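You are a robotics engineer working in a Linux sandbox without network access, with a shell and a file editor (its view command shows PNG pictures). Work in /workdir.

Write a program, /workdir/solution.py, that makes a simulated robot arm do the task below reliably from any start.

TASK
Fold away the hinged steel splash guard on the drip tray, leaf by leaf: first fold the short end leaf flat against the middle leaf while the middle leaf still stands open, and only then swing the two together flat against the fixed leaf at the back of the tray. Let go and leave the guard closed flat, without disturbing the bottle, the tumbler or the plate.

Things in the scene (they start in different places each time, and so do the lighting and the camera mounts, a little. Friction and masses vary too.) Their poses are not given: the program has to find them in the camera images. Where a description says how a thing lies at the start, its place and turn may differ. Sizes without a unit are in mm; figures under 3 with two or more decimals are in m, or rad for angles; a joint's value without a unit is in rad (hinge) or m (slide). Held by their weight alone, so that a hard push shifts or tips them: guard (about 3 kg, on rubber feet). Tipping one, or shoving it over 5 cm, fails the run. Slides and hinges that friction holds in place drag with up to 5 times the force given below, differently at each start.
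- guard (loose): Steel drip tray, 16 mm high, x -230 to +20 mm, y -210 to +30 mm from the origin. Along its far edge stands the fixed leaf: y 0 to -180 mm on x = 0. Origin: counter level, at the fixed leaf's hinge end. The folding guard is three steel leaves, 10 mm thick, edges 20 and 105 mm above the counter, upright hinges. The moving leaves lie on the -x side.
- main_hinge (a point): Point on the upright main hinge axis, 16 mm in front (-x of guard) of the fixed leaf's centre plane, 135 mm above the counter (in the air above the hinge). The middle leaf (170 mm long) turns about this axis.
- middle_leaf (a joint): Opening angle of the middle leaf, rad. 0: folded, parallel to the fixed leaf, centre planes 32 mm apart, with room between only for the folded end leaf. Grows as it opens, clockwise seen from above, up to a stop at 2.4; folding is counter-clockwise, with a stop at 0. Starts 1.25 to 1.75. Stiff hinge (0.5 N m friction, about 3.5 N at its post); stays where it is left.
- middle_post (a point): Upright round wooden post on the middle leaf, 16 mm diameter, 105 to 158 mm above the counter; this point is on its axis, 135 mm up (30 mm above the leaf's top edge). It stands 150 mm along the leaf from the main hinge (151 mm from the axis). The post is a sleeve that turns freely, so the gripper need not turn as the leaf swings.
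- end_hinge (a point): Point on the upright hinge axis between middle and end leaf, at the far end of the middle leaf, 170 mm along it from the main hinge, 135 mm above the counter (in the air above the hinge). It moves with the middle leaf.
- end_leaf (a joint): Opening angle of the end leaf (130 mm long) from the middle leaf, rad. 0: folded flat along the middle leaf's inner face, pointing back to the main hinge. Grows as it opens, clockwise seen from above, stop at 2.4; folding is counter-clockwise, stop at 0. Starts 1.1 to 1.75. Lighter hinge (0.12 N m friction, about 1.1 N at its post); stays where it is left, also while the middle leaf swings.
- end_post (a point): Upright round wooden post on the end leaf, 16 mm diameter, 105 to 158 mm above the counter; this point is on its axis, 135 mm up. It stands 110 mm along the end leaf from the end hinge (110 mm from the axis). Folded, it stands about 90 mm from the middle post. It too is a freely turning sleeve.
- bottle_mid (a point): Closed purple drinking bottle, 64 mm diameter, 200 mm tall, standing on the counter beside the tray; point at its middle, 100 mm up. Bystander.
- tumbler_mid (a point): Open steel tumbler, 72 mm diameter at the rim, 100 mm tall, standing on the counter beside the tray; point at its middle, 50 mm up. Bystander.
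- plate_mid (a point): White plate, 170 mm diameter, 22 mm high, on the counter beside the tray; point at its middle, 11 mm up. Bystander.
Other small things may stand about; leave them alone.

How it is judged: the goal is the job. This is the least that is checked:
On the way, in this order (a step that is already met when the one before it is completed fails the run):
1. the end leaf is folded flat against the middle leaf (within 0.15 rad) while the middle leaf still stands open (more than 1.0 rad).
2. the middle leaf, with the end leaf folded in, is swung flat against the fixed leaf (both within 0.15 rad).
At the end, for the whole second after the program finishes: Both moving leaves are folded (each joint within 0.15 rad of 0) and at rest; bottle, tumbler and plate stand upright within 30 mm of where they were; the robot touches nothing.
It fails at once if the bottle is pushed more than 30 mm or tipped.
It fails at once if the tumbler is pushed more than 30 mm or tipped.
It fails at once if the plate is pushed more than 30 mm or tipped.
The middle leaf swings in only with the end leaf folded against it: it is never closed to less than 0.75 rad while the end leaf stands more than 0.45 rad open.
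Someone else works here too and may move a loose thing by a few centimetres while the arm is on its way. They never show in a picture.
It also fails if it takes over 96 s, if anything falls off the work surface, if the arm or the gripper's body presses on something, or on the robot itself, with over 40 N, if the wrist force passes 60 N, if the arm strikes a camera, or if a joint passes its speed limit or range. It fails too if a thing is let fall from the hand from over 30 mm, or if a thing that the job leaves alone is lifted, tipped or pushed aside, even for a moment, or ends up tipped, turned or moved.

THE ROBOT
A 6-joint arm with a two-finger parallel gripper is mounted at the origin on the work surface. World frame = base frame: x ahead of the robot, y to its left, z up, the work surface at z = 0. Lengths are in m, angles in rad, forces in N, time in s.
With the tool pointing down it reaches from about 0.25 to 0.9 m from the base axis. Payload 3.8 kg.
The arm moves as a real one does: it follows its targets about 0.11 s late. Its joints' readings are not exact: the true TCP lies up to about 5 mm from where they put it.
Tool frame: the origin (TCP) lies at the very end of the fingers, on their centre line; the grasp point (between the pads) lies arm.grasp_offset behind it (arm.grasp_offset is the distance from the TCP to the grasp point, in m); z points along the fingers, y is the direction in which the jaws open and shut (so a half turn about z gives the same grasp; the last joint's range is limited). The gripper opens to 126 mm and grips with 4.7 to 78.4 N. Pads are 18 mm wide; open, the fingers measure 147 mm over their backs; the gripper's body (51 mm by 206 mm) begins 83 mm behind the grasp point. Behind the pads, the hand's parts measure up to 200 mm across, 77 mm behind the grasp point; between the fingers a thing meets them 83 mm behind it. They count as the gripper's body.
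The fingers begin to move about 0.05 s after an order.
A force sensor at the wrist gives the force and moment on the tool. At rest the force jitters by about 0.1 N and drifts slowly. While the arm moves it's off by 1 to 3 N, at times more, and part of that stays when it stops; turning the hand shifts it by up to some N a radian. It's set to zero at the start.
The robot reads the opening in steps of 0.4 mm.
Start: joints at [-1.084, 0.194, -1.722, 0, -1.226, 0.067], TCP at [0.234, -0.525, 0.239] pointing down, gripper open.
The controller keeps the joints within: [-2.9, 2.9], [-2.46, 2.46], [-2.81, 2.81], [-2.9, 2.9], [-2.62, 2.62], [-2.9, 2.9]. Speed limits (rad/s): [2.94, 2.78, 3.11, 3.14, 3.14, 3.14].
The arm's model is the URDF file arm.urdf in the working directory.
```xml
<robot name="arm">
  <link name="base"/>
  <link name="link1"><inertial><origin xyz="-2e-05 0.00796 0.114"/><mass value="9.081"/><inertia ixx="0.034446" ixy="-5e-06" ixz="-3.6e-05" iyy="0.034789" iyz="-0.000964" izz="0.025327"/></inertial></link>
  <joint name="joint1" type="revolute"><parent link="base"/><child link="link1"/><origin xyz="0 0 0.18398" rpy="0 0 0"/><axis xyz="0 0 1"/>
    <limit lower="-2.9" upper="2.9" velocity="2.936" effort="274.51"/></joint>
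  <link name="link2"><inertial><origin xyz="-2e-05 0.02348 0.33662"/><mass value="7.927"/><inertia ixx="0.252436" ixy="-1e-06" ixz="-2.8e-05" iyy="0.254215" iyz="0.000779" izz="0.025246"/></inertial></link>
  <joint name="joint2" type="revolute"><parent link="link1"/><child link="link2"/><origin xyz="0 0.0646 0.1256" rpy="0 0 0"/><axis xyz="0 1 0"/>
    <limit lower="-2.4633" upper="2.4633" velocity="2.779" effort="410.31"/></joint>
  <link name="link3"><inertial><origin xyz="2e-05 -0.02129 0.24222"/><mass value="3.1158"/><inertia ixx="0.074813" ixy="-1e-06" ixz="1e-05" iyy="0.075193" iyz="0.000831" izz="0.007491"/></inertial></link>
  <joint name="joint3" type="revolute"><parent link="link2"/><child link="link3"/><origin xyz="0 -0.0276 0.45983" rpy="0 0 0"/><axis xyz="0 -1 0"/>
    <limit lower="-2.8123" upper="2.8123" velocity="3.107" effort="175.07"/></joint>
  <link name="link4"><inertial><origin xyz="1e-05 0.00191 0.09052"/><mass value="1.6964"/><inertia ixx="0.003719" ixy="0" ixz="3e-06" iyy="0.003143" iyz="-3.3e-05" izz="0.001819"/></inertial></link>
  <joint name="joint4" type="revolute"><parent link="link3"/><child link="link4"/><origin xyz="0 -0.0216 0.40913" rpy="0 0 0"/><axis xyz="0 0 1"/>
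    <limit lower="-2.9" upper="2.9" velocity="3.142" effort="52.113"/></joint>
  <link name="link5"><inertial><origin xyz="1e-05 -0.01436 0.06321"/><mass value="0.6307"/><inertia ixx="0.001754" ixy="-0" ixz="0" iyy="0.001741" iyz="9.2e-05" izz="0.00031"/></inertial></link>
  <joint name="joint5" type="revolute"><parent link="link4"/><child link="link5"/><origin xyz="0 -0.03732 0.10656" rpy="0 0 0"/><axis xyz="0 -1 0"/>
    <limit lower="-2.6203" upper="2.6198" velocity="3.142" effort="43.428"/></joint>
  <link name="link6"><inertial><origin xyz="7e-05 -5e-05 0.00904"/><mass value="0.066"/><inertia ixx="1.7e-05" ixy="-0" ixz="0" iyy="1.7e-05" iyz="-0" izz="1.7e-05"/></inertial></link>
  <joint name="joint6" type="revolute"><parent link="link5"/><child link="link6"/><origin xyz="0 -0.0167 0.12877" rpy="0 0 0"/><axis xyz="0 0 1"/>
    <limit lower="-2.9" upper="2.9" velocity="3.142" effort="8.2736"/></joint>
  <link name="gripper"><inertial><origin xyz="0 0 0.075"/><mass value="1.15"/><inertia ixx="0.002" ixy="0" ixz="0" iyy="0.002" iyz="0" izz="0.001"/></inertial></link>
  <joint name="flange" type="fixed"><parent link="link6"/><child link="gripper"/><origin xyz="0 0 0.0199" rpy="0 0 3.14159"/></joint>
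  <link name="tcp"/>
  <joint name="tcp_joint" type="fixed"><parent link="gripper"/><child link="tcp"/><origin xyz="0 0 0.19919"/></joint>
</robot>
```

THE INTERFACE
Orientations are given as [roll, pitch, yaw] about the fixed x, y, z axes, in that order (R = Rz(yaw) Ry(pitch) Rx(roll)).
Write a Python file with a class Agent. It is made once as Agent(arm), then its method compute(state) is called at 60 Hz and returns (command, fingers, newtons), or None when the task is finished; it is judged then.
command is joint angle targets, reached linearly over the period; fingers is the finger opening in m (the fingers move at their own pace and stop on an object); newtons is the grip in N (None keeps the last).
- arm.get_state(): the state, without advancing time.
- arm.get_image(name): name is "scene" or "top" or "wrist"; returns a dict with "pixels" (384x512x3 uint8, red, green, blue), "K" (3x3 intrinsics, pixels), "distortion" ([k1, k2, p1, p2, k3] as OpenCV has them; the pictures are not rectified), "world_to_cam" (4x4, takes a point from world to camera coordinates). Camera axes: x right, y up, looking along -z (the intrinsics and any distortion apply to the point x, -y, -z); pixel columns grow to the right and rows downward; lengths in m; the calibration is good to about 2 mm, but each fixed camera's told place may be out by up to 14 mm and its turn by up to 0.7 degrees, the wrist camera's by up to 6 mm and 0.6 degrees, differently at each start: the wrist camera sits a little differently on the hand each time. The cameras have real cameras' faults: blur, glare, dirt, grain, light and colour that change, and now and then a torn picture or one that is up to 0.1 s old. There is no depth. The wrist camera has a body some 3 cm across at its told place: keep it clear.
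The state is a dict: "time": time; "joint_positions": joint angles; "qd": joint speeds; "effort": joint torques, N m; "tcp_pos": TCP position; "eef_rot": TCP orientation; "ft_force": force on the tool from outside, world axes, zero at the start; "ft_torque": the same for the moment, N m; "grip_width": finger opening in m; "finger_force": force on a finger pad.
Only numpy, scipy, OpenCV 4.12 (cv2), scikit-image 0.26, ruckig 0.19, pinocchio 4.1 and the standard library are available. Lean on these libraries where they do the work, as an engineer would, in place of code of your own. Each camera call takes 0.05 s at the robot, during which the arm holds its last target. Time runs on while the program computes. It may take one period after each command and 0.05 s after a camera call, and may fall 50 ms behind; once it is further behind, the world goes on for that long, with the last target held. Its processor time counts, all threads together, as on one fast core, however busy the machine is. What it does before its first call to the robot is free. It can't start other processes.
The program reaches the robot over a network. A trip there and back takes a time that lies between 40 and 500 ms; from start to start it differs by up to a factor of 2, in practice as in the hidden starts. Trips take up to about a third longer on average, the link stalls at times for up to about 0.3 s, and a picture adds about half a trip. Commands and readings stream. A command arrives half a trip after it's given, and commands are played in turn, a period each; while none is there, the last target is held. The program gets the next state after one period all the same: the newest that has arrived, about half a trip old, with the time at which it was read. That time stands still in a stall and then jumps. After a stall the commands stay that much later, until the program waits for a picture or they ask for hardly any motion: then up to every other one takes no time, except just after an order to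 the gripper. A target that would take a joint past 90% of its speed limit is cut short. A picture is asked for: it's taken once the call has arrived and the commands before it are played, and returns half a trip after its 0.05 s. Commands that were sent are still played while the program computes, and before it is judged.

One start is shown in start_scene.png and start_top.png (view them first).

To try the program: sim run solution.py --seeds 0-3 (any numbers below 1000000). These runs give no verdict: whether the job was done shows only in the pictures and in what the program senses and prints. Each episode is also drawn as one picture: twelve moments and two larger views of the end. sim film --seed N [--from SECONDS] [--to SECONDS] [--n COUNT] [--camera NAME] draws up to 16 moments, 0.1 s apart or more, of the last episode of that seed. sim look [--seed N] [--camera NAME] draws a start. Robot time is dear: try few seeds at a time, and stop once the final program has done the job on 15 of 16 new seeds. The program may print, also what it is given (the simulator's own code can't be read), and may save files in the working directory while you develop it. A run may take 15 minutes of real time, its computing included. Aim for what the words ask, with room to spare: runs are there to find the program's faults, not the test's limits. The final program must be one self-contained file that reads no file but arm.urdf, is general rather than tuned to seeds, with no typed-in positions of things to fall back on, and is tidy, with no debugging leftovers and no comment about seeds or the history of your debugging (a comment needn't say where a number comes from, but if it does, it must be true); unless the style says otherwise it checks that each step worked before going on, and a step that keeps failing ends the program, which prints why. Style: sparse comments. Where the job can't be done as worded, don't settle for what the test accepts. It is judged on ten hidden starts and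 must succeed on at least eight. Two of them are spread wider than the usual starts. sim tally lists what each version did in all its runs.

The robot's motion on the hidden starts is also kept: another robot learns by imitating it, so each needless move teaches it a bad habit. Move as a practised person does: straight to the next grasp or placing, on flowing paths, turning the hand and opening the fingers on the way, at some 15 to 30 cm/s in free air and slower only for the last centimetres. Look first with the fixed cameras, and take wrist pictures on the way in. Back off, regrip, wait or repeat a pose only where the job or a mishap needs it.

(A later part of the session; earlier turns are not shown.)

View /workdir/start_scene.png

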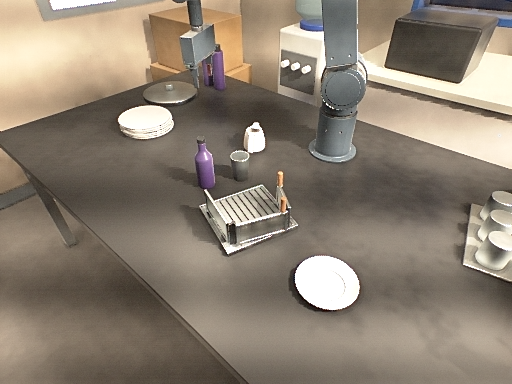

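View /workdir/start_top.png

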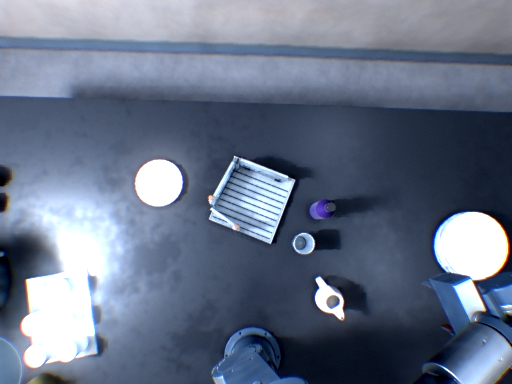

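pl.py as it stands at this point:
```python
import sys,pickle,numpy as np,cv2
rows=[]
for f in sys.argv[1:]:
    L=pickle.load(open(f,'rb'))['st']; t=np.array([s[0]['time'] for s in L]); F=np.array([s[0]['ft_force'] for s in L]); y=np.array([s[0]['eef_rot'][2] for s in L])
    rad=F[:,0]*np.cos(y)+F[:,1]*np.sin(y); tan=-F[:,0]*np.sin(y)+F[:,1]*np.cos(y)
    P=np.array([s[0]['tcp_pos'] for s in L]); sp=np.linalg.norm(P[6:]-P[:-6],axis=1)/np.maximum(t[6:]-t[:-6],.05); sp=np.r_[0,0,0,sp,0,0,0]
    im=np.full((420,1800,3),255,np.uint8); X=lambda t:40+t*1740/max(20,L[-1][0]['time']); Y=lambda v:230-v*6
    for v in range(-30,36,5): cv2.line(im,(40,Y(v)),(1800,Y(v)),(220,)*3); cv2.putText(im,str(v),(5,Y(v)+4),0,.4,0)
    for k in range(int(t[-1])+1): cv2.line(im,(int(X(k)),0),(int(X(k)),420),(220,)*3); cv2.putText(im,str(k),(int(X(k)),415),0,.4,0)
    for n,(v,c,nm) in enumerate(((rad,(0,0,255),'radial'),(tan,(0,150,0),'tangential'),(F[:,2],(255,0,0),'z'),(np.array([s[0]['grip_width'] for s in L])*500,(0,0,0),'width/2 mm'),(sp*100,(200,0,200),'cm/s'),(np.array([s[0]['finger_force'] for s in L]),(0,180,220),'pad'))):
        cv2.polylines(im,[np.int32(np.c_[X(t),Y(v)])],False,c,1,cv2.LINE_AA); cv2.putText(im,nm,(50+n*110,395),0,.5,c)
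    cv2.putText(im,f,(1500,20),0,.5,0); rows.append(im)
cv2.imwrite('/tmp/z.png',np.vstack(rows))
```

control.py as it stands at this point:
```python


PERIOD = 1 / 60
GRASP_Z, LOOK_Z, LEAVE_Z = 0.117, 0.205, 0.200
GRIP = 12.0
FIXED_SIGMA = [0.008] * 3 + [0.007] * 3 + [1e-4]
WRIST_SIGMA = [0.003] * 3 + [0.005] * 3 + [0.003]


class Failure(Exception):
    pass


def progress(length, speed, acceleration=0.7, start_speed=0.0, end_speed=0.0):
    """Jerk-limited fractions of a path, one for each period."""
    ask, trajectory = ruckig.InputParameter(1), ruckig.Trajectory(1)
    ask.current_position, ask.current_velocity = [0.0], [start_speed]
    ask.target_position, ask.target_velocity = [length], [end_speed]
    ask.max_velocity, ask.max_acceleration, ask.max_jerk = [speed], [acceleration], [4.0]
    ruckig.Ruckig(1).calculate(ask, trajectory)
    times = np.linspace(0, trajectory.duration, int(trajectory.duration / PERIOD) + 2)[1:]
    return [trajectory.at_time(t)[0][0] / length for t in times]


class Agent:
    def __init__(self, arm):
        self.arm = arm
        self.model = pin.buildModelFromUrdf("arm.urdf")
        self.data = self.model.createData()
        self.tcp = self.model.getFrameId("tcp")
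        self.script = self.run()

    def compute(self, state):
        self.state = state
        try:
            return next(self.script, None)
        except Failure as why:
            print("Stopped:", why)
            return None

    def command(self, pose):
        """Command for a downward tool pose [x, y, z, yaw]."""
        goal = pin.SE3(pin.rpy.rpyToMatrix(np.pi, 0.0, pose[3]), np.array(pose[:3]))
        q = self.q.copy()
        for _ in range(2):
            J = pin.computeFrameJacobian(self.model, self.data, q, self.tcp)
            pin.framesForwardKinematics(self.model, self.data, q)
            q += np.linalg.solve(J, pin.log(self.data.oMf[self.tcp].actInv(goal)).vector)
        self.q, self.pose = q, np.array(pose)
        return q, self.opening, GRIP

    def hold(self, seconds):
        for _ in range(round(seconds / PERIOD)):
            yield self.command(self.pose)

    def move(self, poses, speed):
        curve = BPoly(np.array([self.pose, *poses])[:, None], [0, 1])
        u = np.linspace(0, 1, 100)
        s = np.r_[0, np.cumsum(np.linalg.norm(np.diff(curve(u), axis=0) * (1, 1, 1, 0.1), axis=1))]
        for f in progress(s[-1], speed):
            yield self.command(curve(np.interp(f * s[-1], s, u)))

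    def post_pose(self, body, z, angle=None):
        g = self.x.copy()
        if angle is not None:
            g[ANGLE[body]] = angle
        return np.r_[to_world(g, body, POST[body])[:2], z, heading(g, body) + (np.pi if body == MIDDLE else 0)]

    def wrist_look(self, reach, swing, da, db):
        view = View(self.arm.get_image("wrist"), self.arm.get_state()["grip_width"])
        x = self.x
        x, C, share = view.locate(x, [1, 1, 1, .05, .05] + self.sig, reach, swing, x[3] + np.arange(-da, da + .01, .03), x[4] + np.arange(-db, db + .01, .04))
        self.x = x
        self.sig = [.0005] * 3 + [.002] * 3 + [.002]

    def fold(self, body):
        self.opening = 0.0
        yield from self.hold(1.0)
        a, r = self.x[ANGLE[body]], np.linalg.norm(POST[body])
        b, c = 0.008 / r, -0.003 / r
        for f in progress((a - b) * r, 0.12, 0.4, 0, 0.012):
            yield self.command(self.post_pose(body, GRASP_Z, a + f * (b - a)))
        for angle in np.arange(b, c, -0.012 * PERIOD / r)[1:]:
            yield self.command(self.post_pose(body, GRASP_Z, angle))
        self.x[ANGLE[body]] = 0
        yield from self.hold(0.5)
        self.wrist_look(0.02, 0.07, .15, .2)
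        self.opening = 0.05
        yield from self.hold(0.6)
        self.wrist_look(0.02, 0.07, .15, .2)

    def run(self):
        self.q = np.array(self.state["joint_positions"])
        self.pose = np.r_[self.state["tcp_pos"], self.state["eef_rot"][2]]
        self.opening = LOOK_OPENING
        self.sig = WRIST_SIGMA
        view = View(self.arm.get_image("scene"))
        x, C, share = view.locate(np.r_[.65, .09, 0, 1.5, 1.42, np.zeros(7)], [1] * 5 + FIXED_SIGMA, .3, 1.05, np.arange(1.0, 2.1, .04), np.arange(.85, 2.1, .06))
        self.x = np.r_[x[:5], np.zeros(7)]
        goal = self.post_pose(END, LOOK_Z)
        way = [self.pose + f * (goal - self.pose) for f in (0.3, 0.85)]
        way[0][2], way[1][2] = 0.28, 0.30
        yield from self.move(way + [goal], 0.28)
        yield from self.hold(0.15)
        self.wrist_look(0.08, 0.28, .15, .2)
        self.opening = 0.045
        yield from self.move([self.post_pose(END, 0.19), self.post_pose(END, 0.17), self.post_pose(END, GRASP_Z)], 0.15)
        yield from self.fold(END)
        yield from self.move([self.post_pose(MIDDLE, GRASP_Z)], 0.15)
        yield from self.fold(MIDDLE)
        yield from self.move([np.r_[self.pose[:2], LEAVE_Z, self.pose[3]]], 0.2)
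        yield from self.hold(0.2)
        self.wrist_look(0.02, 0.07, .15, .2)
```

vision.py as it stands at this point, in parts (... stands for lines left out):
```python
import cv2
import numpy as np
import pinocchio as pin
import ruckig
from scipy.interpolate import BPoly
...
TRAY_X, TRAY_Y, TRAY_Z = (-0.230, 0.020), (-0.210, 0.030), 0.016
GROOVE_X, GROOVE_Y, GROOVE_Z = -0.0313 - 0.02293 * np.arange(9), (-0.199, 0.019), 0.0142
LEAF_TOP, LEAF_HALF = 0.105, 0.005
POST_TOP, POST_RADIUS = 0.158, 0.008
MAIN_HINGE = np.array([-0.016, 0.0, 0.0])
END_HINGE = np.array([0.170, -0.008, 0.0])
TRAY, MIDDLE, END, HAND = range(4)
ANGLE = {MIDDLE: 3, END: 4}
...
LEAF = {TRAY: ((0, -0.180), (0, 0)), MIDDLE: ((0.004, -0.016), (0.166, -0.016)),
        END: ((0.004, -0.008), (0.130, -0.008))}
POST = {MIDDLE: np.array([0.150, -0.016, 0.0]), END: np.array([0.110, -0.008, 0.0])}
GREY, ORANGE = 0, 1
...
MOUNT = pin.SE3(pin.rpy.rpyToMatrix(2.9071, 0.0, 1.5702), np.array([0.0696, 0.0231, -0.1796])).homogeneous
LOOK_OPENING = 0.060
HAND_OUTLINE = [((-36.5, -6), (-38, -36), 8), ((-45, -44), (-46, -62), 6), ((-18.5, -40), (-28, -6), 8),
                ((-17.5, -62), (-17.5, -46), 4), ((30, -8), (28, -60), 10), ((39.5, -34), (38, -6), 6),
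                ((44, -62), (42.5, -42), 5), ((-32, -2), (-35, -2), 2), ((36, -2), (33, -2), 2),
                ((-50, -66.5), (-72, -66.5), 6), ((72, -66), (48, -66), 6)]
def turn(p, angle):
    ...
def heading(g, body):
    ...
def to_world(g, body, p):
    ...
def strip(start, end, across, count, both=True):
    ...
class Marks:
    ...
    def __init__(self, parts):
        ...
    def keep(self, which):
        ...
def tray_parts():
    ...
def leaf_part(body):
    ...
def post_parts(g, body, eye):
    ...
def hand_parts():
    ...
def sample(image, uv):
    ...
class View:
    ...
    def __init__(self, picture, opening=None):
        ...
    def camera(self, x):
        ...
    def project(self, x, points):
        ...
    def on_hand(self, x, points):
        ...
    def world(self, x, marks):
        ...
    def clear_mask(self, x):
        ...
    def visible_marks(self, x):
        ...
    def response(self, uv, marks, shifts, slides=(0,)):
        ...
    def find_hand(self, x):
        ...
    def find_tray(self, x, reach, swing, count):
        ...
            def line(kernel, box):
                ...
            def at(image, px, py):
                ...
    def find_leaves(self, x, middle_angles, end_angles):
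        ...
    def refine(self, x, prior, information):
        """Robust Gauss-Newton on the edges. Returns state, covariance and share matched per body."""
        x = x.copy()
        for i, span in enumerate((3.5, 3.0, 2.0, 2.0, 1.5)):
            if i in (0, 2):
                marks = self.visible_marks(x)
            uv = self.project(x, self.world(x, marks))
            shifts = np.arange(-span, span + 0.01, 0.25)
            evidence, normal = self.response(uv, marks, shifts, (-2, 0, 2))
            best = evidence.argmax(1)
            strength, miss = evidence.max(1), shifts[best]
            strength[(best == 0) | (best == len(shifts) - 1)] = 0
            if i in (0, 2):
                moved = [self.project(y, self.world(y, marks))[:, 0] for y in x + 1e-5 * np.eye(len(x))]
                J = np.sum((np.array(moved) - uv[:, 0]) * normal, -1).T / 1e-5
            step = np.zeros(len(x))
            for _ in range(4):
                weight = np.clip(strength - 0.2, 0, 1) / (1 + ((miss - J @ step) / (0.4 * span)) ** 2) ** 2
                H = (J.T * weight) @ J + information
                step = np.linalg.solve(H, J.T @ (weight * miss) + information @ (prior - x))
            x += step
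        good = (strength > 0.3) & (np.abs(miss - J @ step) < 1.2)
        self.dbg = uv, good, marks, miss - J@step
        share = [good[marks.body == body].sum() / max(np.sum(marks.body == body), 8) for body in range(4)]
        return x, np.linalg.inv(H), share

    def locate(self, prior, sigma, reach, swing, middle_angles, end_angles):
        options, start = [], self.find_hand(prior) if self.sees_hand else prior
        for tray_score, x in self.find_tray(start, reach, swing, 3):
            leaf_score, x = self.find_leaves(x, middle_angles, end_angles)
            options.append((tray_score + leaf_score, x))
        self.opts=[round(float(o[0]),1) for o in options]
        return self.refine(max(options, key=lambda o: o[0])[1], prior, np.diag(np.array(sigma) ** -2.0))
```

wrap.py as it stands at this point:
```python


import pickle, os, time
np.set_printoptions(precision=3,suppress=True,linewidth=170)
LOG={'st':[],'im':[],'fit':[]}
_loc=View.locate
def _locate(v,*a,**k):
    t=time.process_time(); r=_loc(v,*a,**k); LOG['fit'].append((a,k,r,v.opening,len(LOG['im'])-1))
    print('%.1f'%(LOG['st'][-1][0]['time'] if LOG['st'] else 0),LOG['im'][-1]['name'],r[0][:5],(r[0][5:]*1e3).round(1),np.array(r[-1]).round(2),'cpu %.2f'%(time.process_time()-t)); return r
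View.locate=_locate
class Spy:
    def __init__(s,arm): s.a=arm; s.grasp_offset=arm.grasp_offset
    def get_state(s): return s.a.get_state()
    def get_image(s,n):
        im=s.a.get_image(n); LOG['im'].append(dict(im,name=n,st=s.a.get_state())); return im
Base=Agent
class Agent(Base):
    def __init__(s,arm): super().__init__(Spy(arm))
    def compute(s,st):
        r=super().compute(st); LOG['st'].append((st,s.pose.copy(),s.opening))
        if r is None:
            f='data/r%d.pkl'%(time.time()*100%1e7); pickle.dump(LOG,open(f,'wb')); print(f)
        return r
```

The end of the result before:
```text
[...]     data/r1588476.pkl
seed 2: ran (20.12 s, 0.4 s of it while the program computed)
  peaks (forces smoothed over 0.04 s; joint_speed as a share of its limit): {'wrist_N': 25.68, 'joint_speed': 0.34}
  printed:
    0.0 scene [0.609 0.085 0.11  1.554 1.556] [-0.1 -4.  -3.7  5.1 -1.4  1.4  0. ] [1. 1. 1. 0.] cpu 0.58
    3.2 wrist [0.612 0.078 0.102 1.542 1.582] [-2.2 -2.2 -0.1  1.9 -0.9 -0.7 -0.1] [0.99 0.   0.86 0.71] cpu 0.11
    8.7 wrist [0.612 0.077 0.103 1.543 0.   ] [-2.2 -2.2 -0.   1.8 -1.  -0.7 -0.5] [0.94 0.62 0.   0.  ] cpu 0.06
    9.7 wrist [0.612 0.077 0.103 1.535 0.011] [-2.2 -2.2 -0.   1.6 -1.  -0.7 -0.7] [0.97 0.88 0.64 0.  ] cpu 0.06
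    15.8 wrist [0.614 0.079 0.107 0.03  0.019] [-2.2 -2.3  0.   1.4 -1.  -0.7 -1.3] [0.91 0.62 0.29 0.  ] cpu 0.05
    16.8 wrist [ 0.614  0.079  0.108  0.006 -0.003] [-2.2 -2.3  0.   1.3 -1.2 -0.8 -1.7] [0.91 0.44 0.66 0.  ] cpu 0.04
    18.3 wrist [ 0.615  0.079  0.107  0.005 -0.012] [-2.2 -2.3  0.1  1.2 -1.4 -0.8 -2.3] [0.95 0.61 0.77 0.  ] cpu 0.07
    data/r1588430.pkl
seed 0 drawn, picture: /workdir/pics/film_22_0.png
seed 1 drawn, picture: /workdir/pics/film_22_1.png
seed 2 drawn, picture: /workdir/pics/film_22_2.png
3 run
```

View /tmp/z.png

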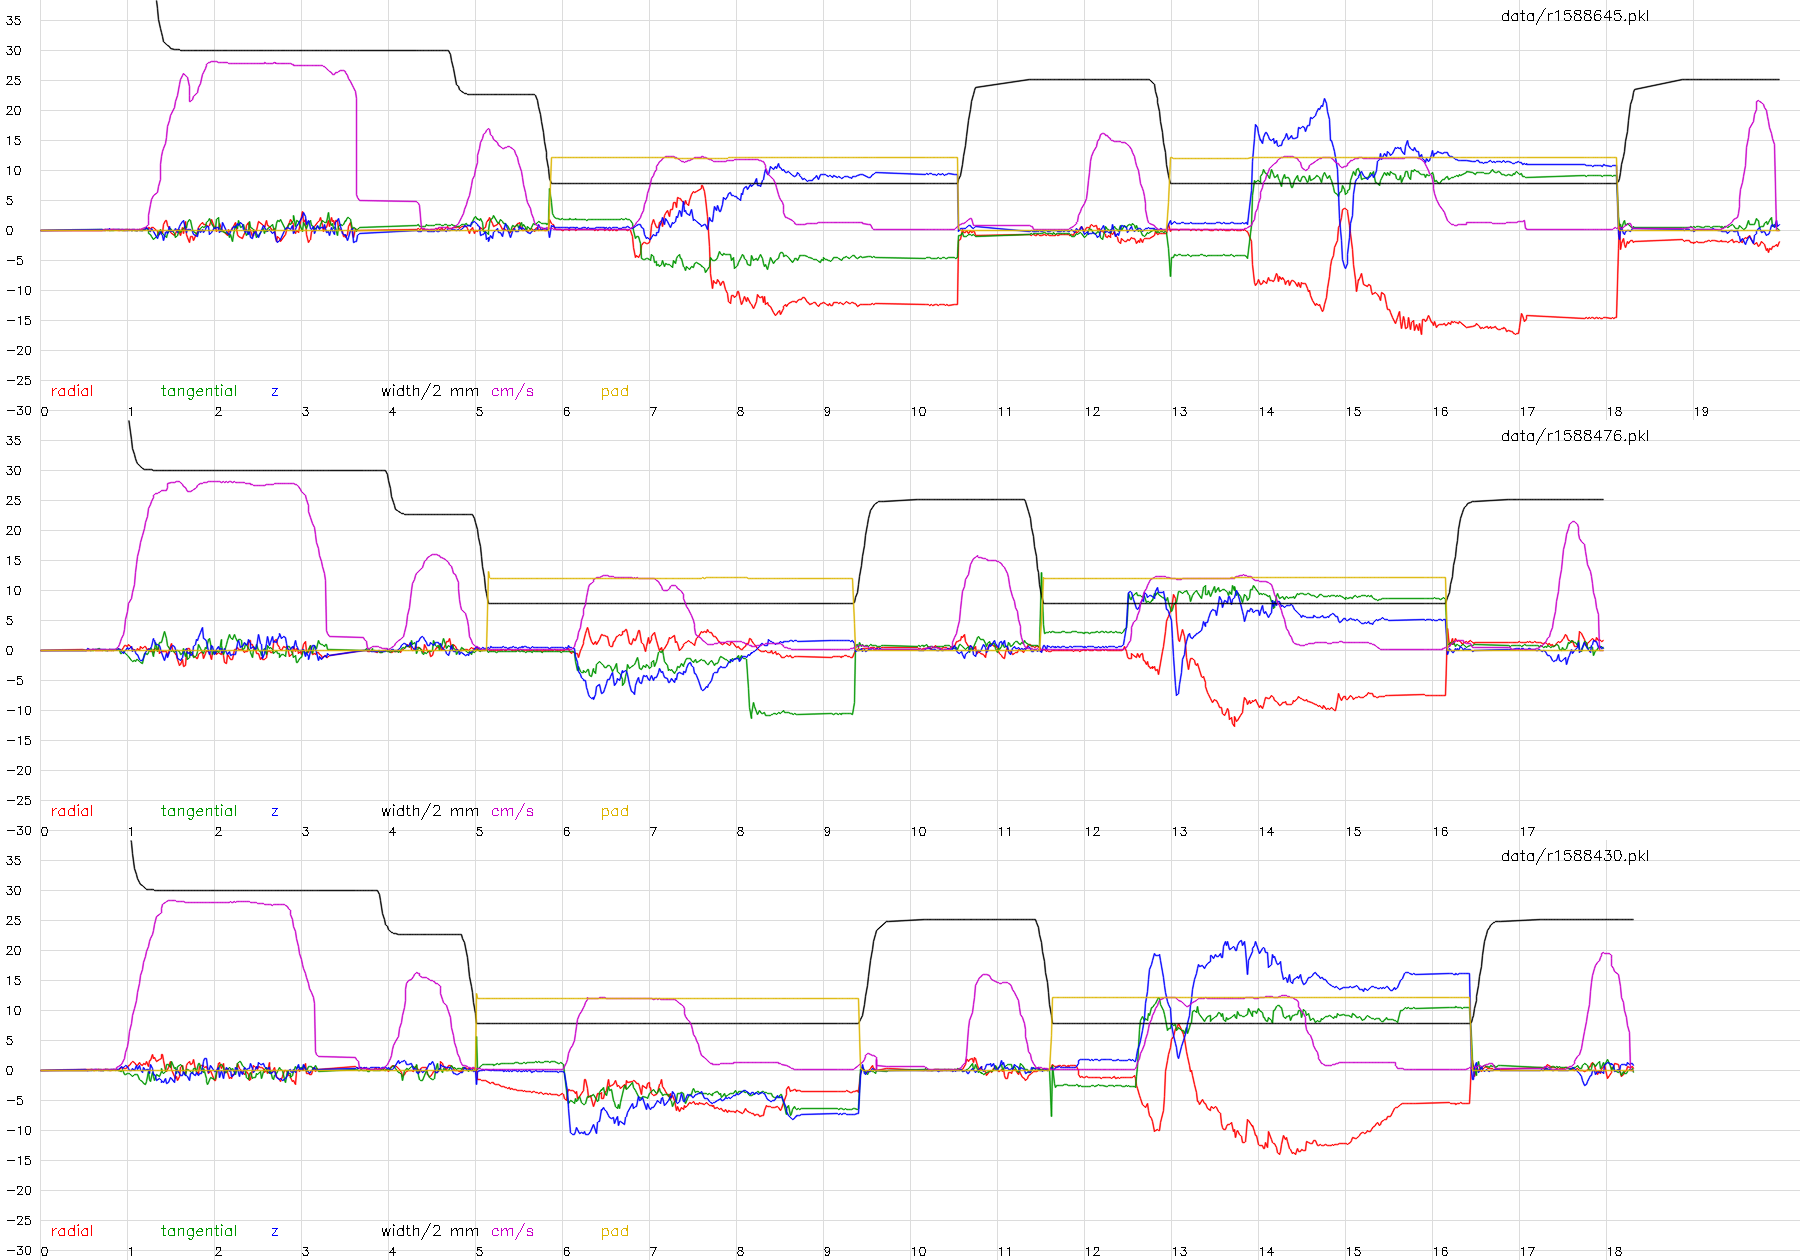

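```bash
cd /workdir; cat > control.py <<'E'


PERIOD = 1 / 60
LOOK_Z, GRASP_Z, LOW_Z = 0.205, 0.134, 0.116
GRIP = {END: 6.0, MIDDLE: 14.0}
FLAT = 0.06
FIXED_SIGMA = [0.008] * 3 + [0.007] * 3 + [1e-4]
WRIST_SIGMA = [0.003] * 3 + [0.005] * 3 + [0.003]
NAME = {END: "end leaf", MIDDLE: "middle leaf"}


class Failure(Exception):
    """The job cannot go on."""


class Mishap(Exception):
    """A step went wrong and may be tried again."""


def progress(length, speed, acceleration):
    """Jerk-limited fractions of a path, one for each period."""
    ask, trajectory = ruckig.InputParameter(1), ruckig.Trajectory(1)
    ask.current_position, ask.target_position = [0.0], [length]
    ask.max_velocity, ask.max_acceleration, ask.max_jerk = [speed], [acceleration], [4.0]
    ruckig.Ruckig(1).calculate(ask, trajectory)
    times = np.linspace(0, trajectory.duration, int(trajectory.duration / PERIOD) + 2)[1:]
    return [trajectory.at_time(t)[0][0] / length for t in times]


class Agent:
    def __init__(self, arm):
        self.arm = arm
        self.model = pin.buildModelFromUrdf("arm.urdf")
        self.data = self.model.createData()
        self.tcp = self.model.getFrameId("tcp")
        self.opening, self.grip = LOOK_OPENING, GRIP[END]
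        self.state = self.q = self.pose = self.guard = None
        self.script = self.run()

    def compute(self, state):
        self.state = state
        try:
            return next(self.script, None)
        except Failure as why:
            print("Stopped:", why)
            return None

    def run(self):
        self.q = np.array(self.state["joint_positions"])
        self.pose = np.r_[self.state["tcp_pos"], self.state["eef_rot"][2]]
        self.survey()
        yield from self.approach()
        tries, pushed = {END: 0, MIDDLE: 0}, None
        while True:
            yield from self.inspect(pushed)
            leaf = next((body for body in (END, MIDDLE) if self.guard[ANGLE[body]] > FLAT), None)
            if leaf is None:
                break
            tries[leaf] += 1
            if tries[leaf] > 4:
                yield from self.lift()
                raise Failure(f"the {NAME[leaf]} stays {self.guard[ANGLE[leaf]]:.2f} rad open")
            pushed = None
            try:
                if np.linalg.norm((self.post_pose(leaf, 0) - self.pose)[:2]) > 0.045:
                    yield from self.hover(leaf)
                    continue
                yield from self.grasp(leaf)
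                pushed = leaf
                yield from self.swing(leaf)
                yield from self.release()
                if leaf == END:
                    yield from self.move([self.post_pose(MIDDLE, GRASP_Z)], 0.18, careful=True)
                else:
                    yield from self.lift()
            except Mishap as what:
                print(f"Trying the {NAME[leaf]} again: {what}")
                yield from self.release()
                yield from self.lift()
        yield from self.lift()
        print(f"Guard folded: middle leaf {self.guard[3]:.2f} rad, end leaf {self.guard[4]:.2f} rad")

    # Looking

    def survey(self):
        """Search the space in front of the arm with the fixed cameras."""
        centre = np.r_[0.65, 0.09, 0.0, 1.5, 1.5, np.zeros(7)]
        for name in ("scene", "scene", "top", "scene", "top"):
            x, trusted = View(self.arm.get_image(name)).locate(
                centre, [1] * 5 + FIXED_SIGMA, 0.3, 1.05, np.arange(1.0, 2.1, 0.04), np.arange(0.8, 2.1, 0.06))
            if trusted:
                self.guard = x[:5]
                return
        raise Failure("the fixed cameras do not show the guard")

    def inspect(self, pushed):
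        """Measure the guard with the wrist camera; a leaf just pushed may be at any angle."""
        for attempt in range(5):
            if attempt == 2:
                yield from self.lift(LOOK_Z + 0.08)
            yield from self.hold(0.15)
            view = View(self.arm.get_image("wrist"), self.arm.get_state()["grip_width"])
            sigma, angles = [1, 1, 1], []
            for leaf in (MIDDLE, END):
                angle, free = self.guard[ANGLE[leaf]], leaf == pushed or attempt > 2
                sigma.append(1 if free else 0.05)
                angles.append(np.arange(-0.04, 2.1, 0.02) if free else angle + np.arange(-0.16, 0.17, 0.02))
            reach, swing = (0.14, 0.6) if attempt else (0.08, 0.28)
            x, trusted = view.locate(np.r_[self.guard, np.zeros(7)], sigma + WRIST_SIGMA, reach, swing, *angles)
            if trusted:
                self.guard = x[:5]
                return
        raise Failure("the wrist camera does not show the guard")

    # Steps

    def approach(self):
        """Arc over the bottle to a viewpoint above the end post."""
        goal = self.post_pose(END, LOOK_Z)
        way = [self.pose + f * (goal - self.pose) for f in (0.3, 0.85)]
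        way[0][2], way[1][2] = 0.28, 0.30
        yield from self.move(way + [goal], 0.28)

    def hover(self, leaf):
        yield from self.lift()
        yield from self.move([self.post_pose(leaf, LOOK_Z)], 0.2, careful=True)

    def lift(self, z=LOOK_Z):
        if self.pose[2] < z - 0.001:
            yield from self.move([np.r_[self.pose[:2], z, self.pose[3]]], 0.2)

    def grasp(self, leaf):
        self.opening, self.grip = 0.044, GRIP[leaf]
        above = self.post_pose(leaf, self.pose[2])
        yield from self.move([above, above, self.post_pose(leaf, GRASP_Z)], 0.15, careful=True)
        self.opening = 0.0
        for _ in range(round(2.5 / PERIOD)):
            yield self.command(self.pose)
            if self.state["grip_width"] < 0.011:
                break
            if self.state["grip_width"] < 0.020 and self.state["finger_force"] > self.grip / 2:
                return
        raise Mishap("the post is not between the pads")

    def swing(self, leaf):
        """Carry the post round its hinge, the jaws square to the leaf.

        The pads slide down the post meanwhile, so their friction holds the tray on the
        counter instead of dragging it sideways.
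        """
        start = self.guard[ANGLE[leaf]]
        fractions = progress(start * POST[leaf][0], 0.13, 0.3)
        for f, z in zip(fractions, np.linspace(GRASP_Z, LOW_Z, len(fractions))):
            self.guard[ANGLE[leaf]] = start * (1 - f)
            yield self.command(self.post_pose(leaf, z))
            if self.state["grip_width"] < 0.011:
                raise Mishap("the post slipped out")
            if np.linalg.norm(self.state["ft_force"]) > 48:
                raise Mishap("the leaf is blocked")
        yield from self.hold(0.1)

    def release(self):
        self.opening = LOOK_OPENING
        yield from self.hold(0.15)

    # Motion

    def post_pose(self, leaf, z):
        """Tool pose [x, y, z, yaw] at a post, with the camera on the side that sees most of the guard."""
        x, y, _ = to_world(self.guard, leaf, POST[leaf])
        yaw = heading(self.guard, leaf) + (np.pi if leaf == MIDDLE else 0)
        bearing = np.arctan2(y, x)
        return np.array([x, y, z, np.clip(yaw, bearing - 2.75, bearing + 2.75)])

    def move(self, poses, speed, careful=False):
        """Follow the Bezier curve from the present pose over the given control poses."""
        curve = BPoly(np.array([self.pose, *poses])[:, None], [0, 1])
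        u = np.linspace(0, 1, 200)
        steps = np.linalg.norm(np.diff(curve(u), axis=0) * (1, 1, 1, 0.1), axis=1)
        distance = np.r_[0, np.cumsum(steps + 1e-9)]
        for f in progress(distance[-1], speed, 0.7):
            yield self.command(curve(np.interp(f * distance[-1], distance, u)))
            unloaded = self.state["grip_width"] > 0.03
            if careful and unloaded and np.linalg.norm(self.state["ft_force"]) > 15:
                raise Mishap("the hand met something")

    def hold(self, seconds):
        for _ in range(round(seconds / PERIOD)):
            yield self.command(self.pose)

    def command(self, pose):
        goal = pin.SE3(pin.rpy.rpyToMatrix(np.pi, 0.0, pose[3]), np.array(pose[:3]))
        q = self.q.copy()
        for _ in range(2):
            J = pin.computeFrameJacobian(self.model, self.data, q, self.tcp)
            pin.framesForwardKinematics(self.model, self.data, q)
            q += np.linalg.solve(J, pin.log(self.data.oMf[self.tcp].actInv(goal)).vector)
        self.q, self.pose = q, np.array(pose)
        return q, self.opening, self.grip
E
python - <<'E'
s=open('vision.py').read()
s=s.replace('''        share = [good[marks.body == body].sum() / max(np.sum(marks.body == body), 8) for body in range(4)]
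        return x, np.linalg.inv(H), share''','''        return x, [good[marks.body == body] for body in (TRAY, MIDDLE, END, HAND)]''')
s=s.replace('''        return self.refine(max(options, key=lambda o: o[0])[1], prior, np.diag(np.array(sigma) ** -2.0))''','''        x, matched = self.refine(max(options, key=lambda o: o[0])[1], prior, np.diag(np.array(sigma) ** -2.0))
        self.share=[m.sum()/max(len(m),1) for m in matched]; self.count=[len(m) for m in matched]
        return x, (matched[TRAY].sum() >= 0.75 * max(len(matched[TRAY]), 40)
                   and matched[END].sum() >= 0.45 * max(len(matched[END]), 14)
                   and matched[MIDDLE].sum() >= 0.35 * len(matched[MIDDLE]) - 3)''')
open('vision.py','w').write(s)
s=open('wrap.py').read()
s=s.replace("np.array(r[-1]).round(2)","r[1],np.round(v.share,2),v.count,v.opts")
open('wrap.py','w').write(s)
E
cat vision.py control.py wrap.py > dev.py; sim run dev.py --seeds 1,3,4,5 | grep -v drawn; python pl.py $(ls -t data/r*.pkl|head -4)
```

View /tmp/z.png

```text
seed 1: ran (14.79 s, 0.62 s of it while the program computed)
  peaks (forces smoothed over 0.04 s; joint_speed as a share of its limit): {'wrist_N': 28.48, 'joint_speed': 0.35}
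  printed:
    0.0 scene [ 0.706  0.054 -0.184  1.409  1.345] [ 0.  -1.8 -1.6  2.9  1.6 -1.7  0. ] True [1.   0.97 0.97 0.  ] [115, 31, 31, 0] [12.9, 8.5, 7.7] cpu 0.91
    3.4 wrist [ 0.698  0.058 -0.189  1.395  1.384] [ 2.2 -0.9  0.8  2.1  1.5 -0.8 -3.3] True [1.   0.   0.89 0.89] [117, 0, 27, 63] [8.4, 6.5, 6.1] cpu 0.13
    8.2 wrist [ 0.696  0.059 -0.192  1.398  0.011] [ 0.1 -0.8  1.4  1.7  2.   0.6 -1.4] True [1.   0.74 0.86 0.13] [130, 31, 29, 63] [10.7, 12.8, 8.7] cpu 0.26
    12.9 wrist [ 0.692  0.056 -0.189  0.001 -0.006] [-2.7 -1.1  2.8 -1.2 -0.6  0.4 -3.6] True [0.99 0.94 0.71 0.06] [170, 31, 31, 63] [13.2, 8.7, 8.3] cpu 0.24
    Guard folded: middle leaf 0.00 rad, end leaf -0.01 rad
    data/r1606975.pkl
seed 3: ran (14.68 s, 0.59 s of it while the program computed)
  peaks (forces smoothed over 0.04 s; joint_speed as a share of its limit): {'wrist_N': 29.16, 'joint_speed': 0.35}
  printed:
    0.0 scene [0.604 0.149 0.268 1.307 1.338] [ 0.   0.4  0.4 -0.3  2.  -2.1 -0. ] True [1. 1. 1. 0.] [109, 31, 31, 0] [11.0, 5.5, 8.0] cpu 0.96
    3.4 wrist [0.596 0.146 0.259 1.289 1.39 ] [-1.4  1.5  3.   1.4  1.3  3.2 -2.2] True [0.99 0.   0.81 0.83] [112, 0, 27, 63] [8.8, 7.7, 6.7] cpu 0.12
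    8.3 wrist [0.595 0.145 0.258 1.285 0.03 ] [-2.9 -0.3  2.  -2.2  1.5  1.1 -2.3] True [1.   0.87 0.81 0.33] [118, 31, 31, 63] [9.0, 11.2, 7.6] cpu 0.21
    12.8 wrist [0.594 0.147 0.272 0.022 0.012] [-0.5 -4.5  3.5 -0.3  0.4  1.6 -2.4] True [0.98 0.81 0.87 0.3 ] [178, 31, 31, 63] [15.7, 12.3, 10.4] cpu 0.22
    Guard folded: middle leaf 0.02 rad, end leaf 0.01 rad
    data/r1607122.pkl
seed 4: ran (16.18 s, 0.74 s of it while the program computed)
  peaks (forces smoothed over 0.04 s; joint_speed as a share of its limit): {'wrist_N': 30.28, 'joint_speed': 0.37}
  printed:
    0.0 scene [ 0.607  0.081 -0.195  1.545  1.329] [ 0.   6.6  5.8 -7.5  1.3 -1.5 -0. ] True [1.   0.58 0.74 0.  ] [105, 31, 31, 0] [8.8, 7.3, 6.8] cpu 1.05
    3.7 wrist [ 0.607  0.078 -0.204  1.55   1.35 ] [-1.5  3.5 -1.8 -0.7 -0.4 -0.8  0.2] True [1.   0.   0.79 0.75] [132, 2, 28, 63] [10.1, 8.1, 7.5] cpu 0.12
    8.8 wrist [ 0.605  0.074 -0.207  1.566  0.021] [-1.4  4.4 -3.1  1.5  1.3 -0.2 -0.2] True [1.   0.48 0.71 0.73] [129, 31, 31, 63] [10.9, 13.2, 9.7] cpu 0.24
    14.0 wrist [ 0.612  0.081 -0.2    0.025 -0.005] [ 2.9 -3.  -0.4  1.7 -0.5 -0.6  0.3] True [0.98 0.71 0.71 0.24] [178, 31, 31, 63] [16.3, 12.7, 11.1] cpu 0.19
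    Guard folded: middle leaf 0.03 rad, end leaf -0.01 rad
    data/r1607220.pkl
seed 5: ran (14.62 s, 0.59 s of it while the program computed)
  peaks (forces smoothed over 0.04 s; joint_speed as a share of its limit): {'wrist_N': 30.96, 'joint_speed': 0.34}
  printed:
    0.0 scene [0.703 0.09  0.096 1.285 1.313] [-0.1  3.4  3.1 -3.7  0.2 -0.3 -0. ] True [0.99 0.84 0.97 0.  ] [111, 31, 31, 0] [9.2, 6.9, 5.5] cpu 0.96
    3.5 wrist [0.694 0.097 0.077 1.274 1.354] [-2.4  7.8  0.2 -1.1 -0.6 -0.4 -3.1] True [1.   0.   0.85 0.56] [101, 0, 27, 63] [7.3, 8.0, 6.0] cpu 0.12
    8.3 wrist [0.696 0.094 0.077 1.286 0.007] [-2.3  2.8 -0.  -3.4 -0.6 -0.4 -1.1] True [0.96 0.58 0.9  0.37] [126, 31, 31, 63] [9.6, 11.5, 8.2] cpu 0.25
    12.8 wrist [ 0.697  0.103  0.081  0.002 -0.006] [-1.5 -2.1  1.4 -2.1 -1.5 -0.  -1.1] True [0.96 0.84 0.87 0.29] [180, 31, 31, 63] [16.0, 12.0, 10.2] cpu 0.22
    Guard folded: middle leaf 0.00 rad, end leaf -0.01 rad
    data/r1607128.pkl
4 run
```

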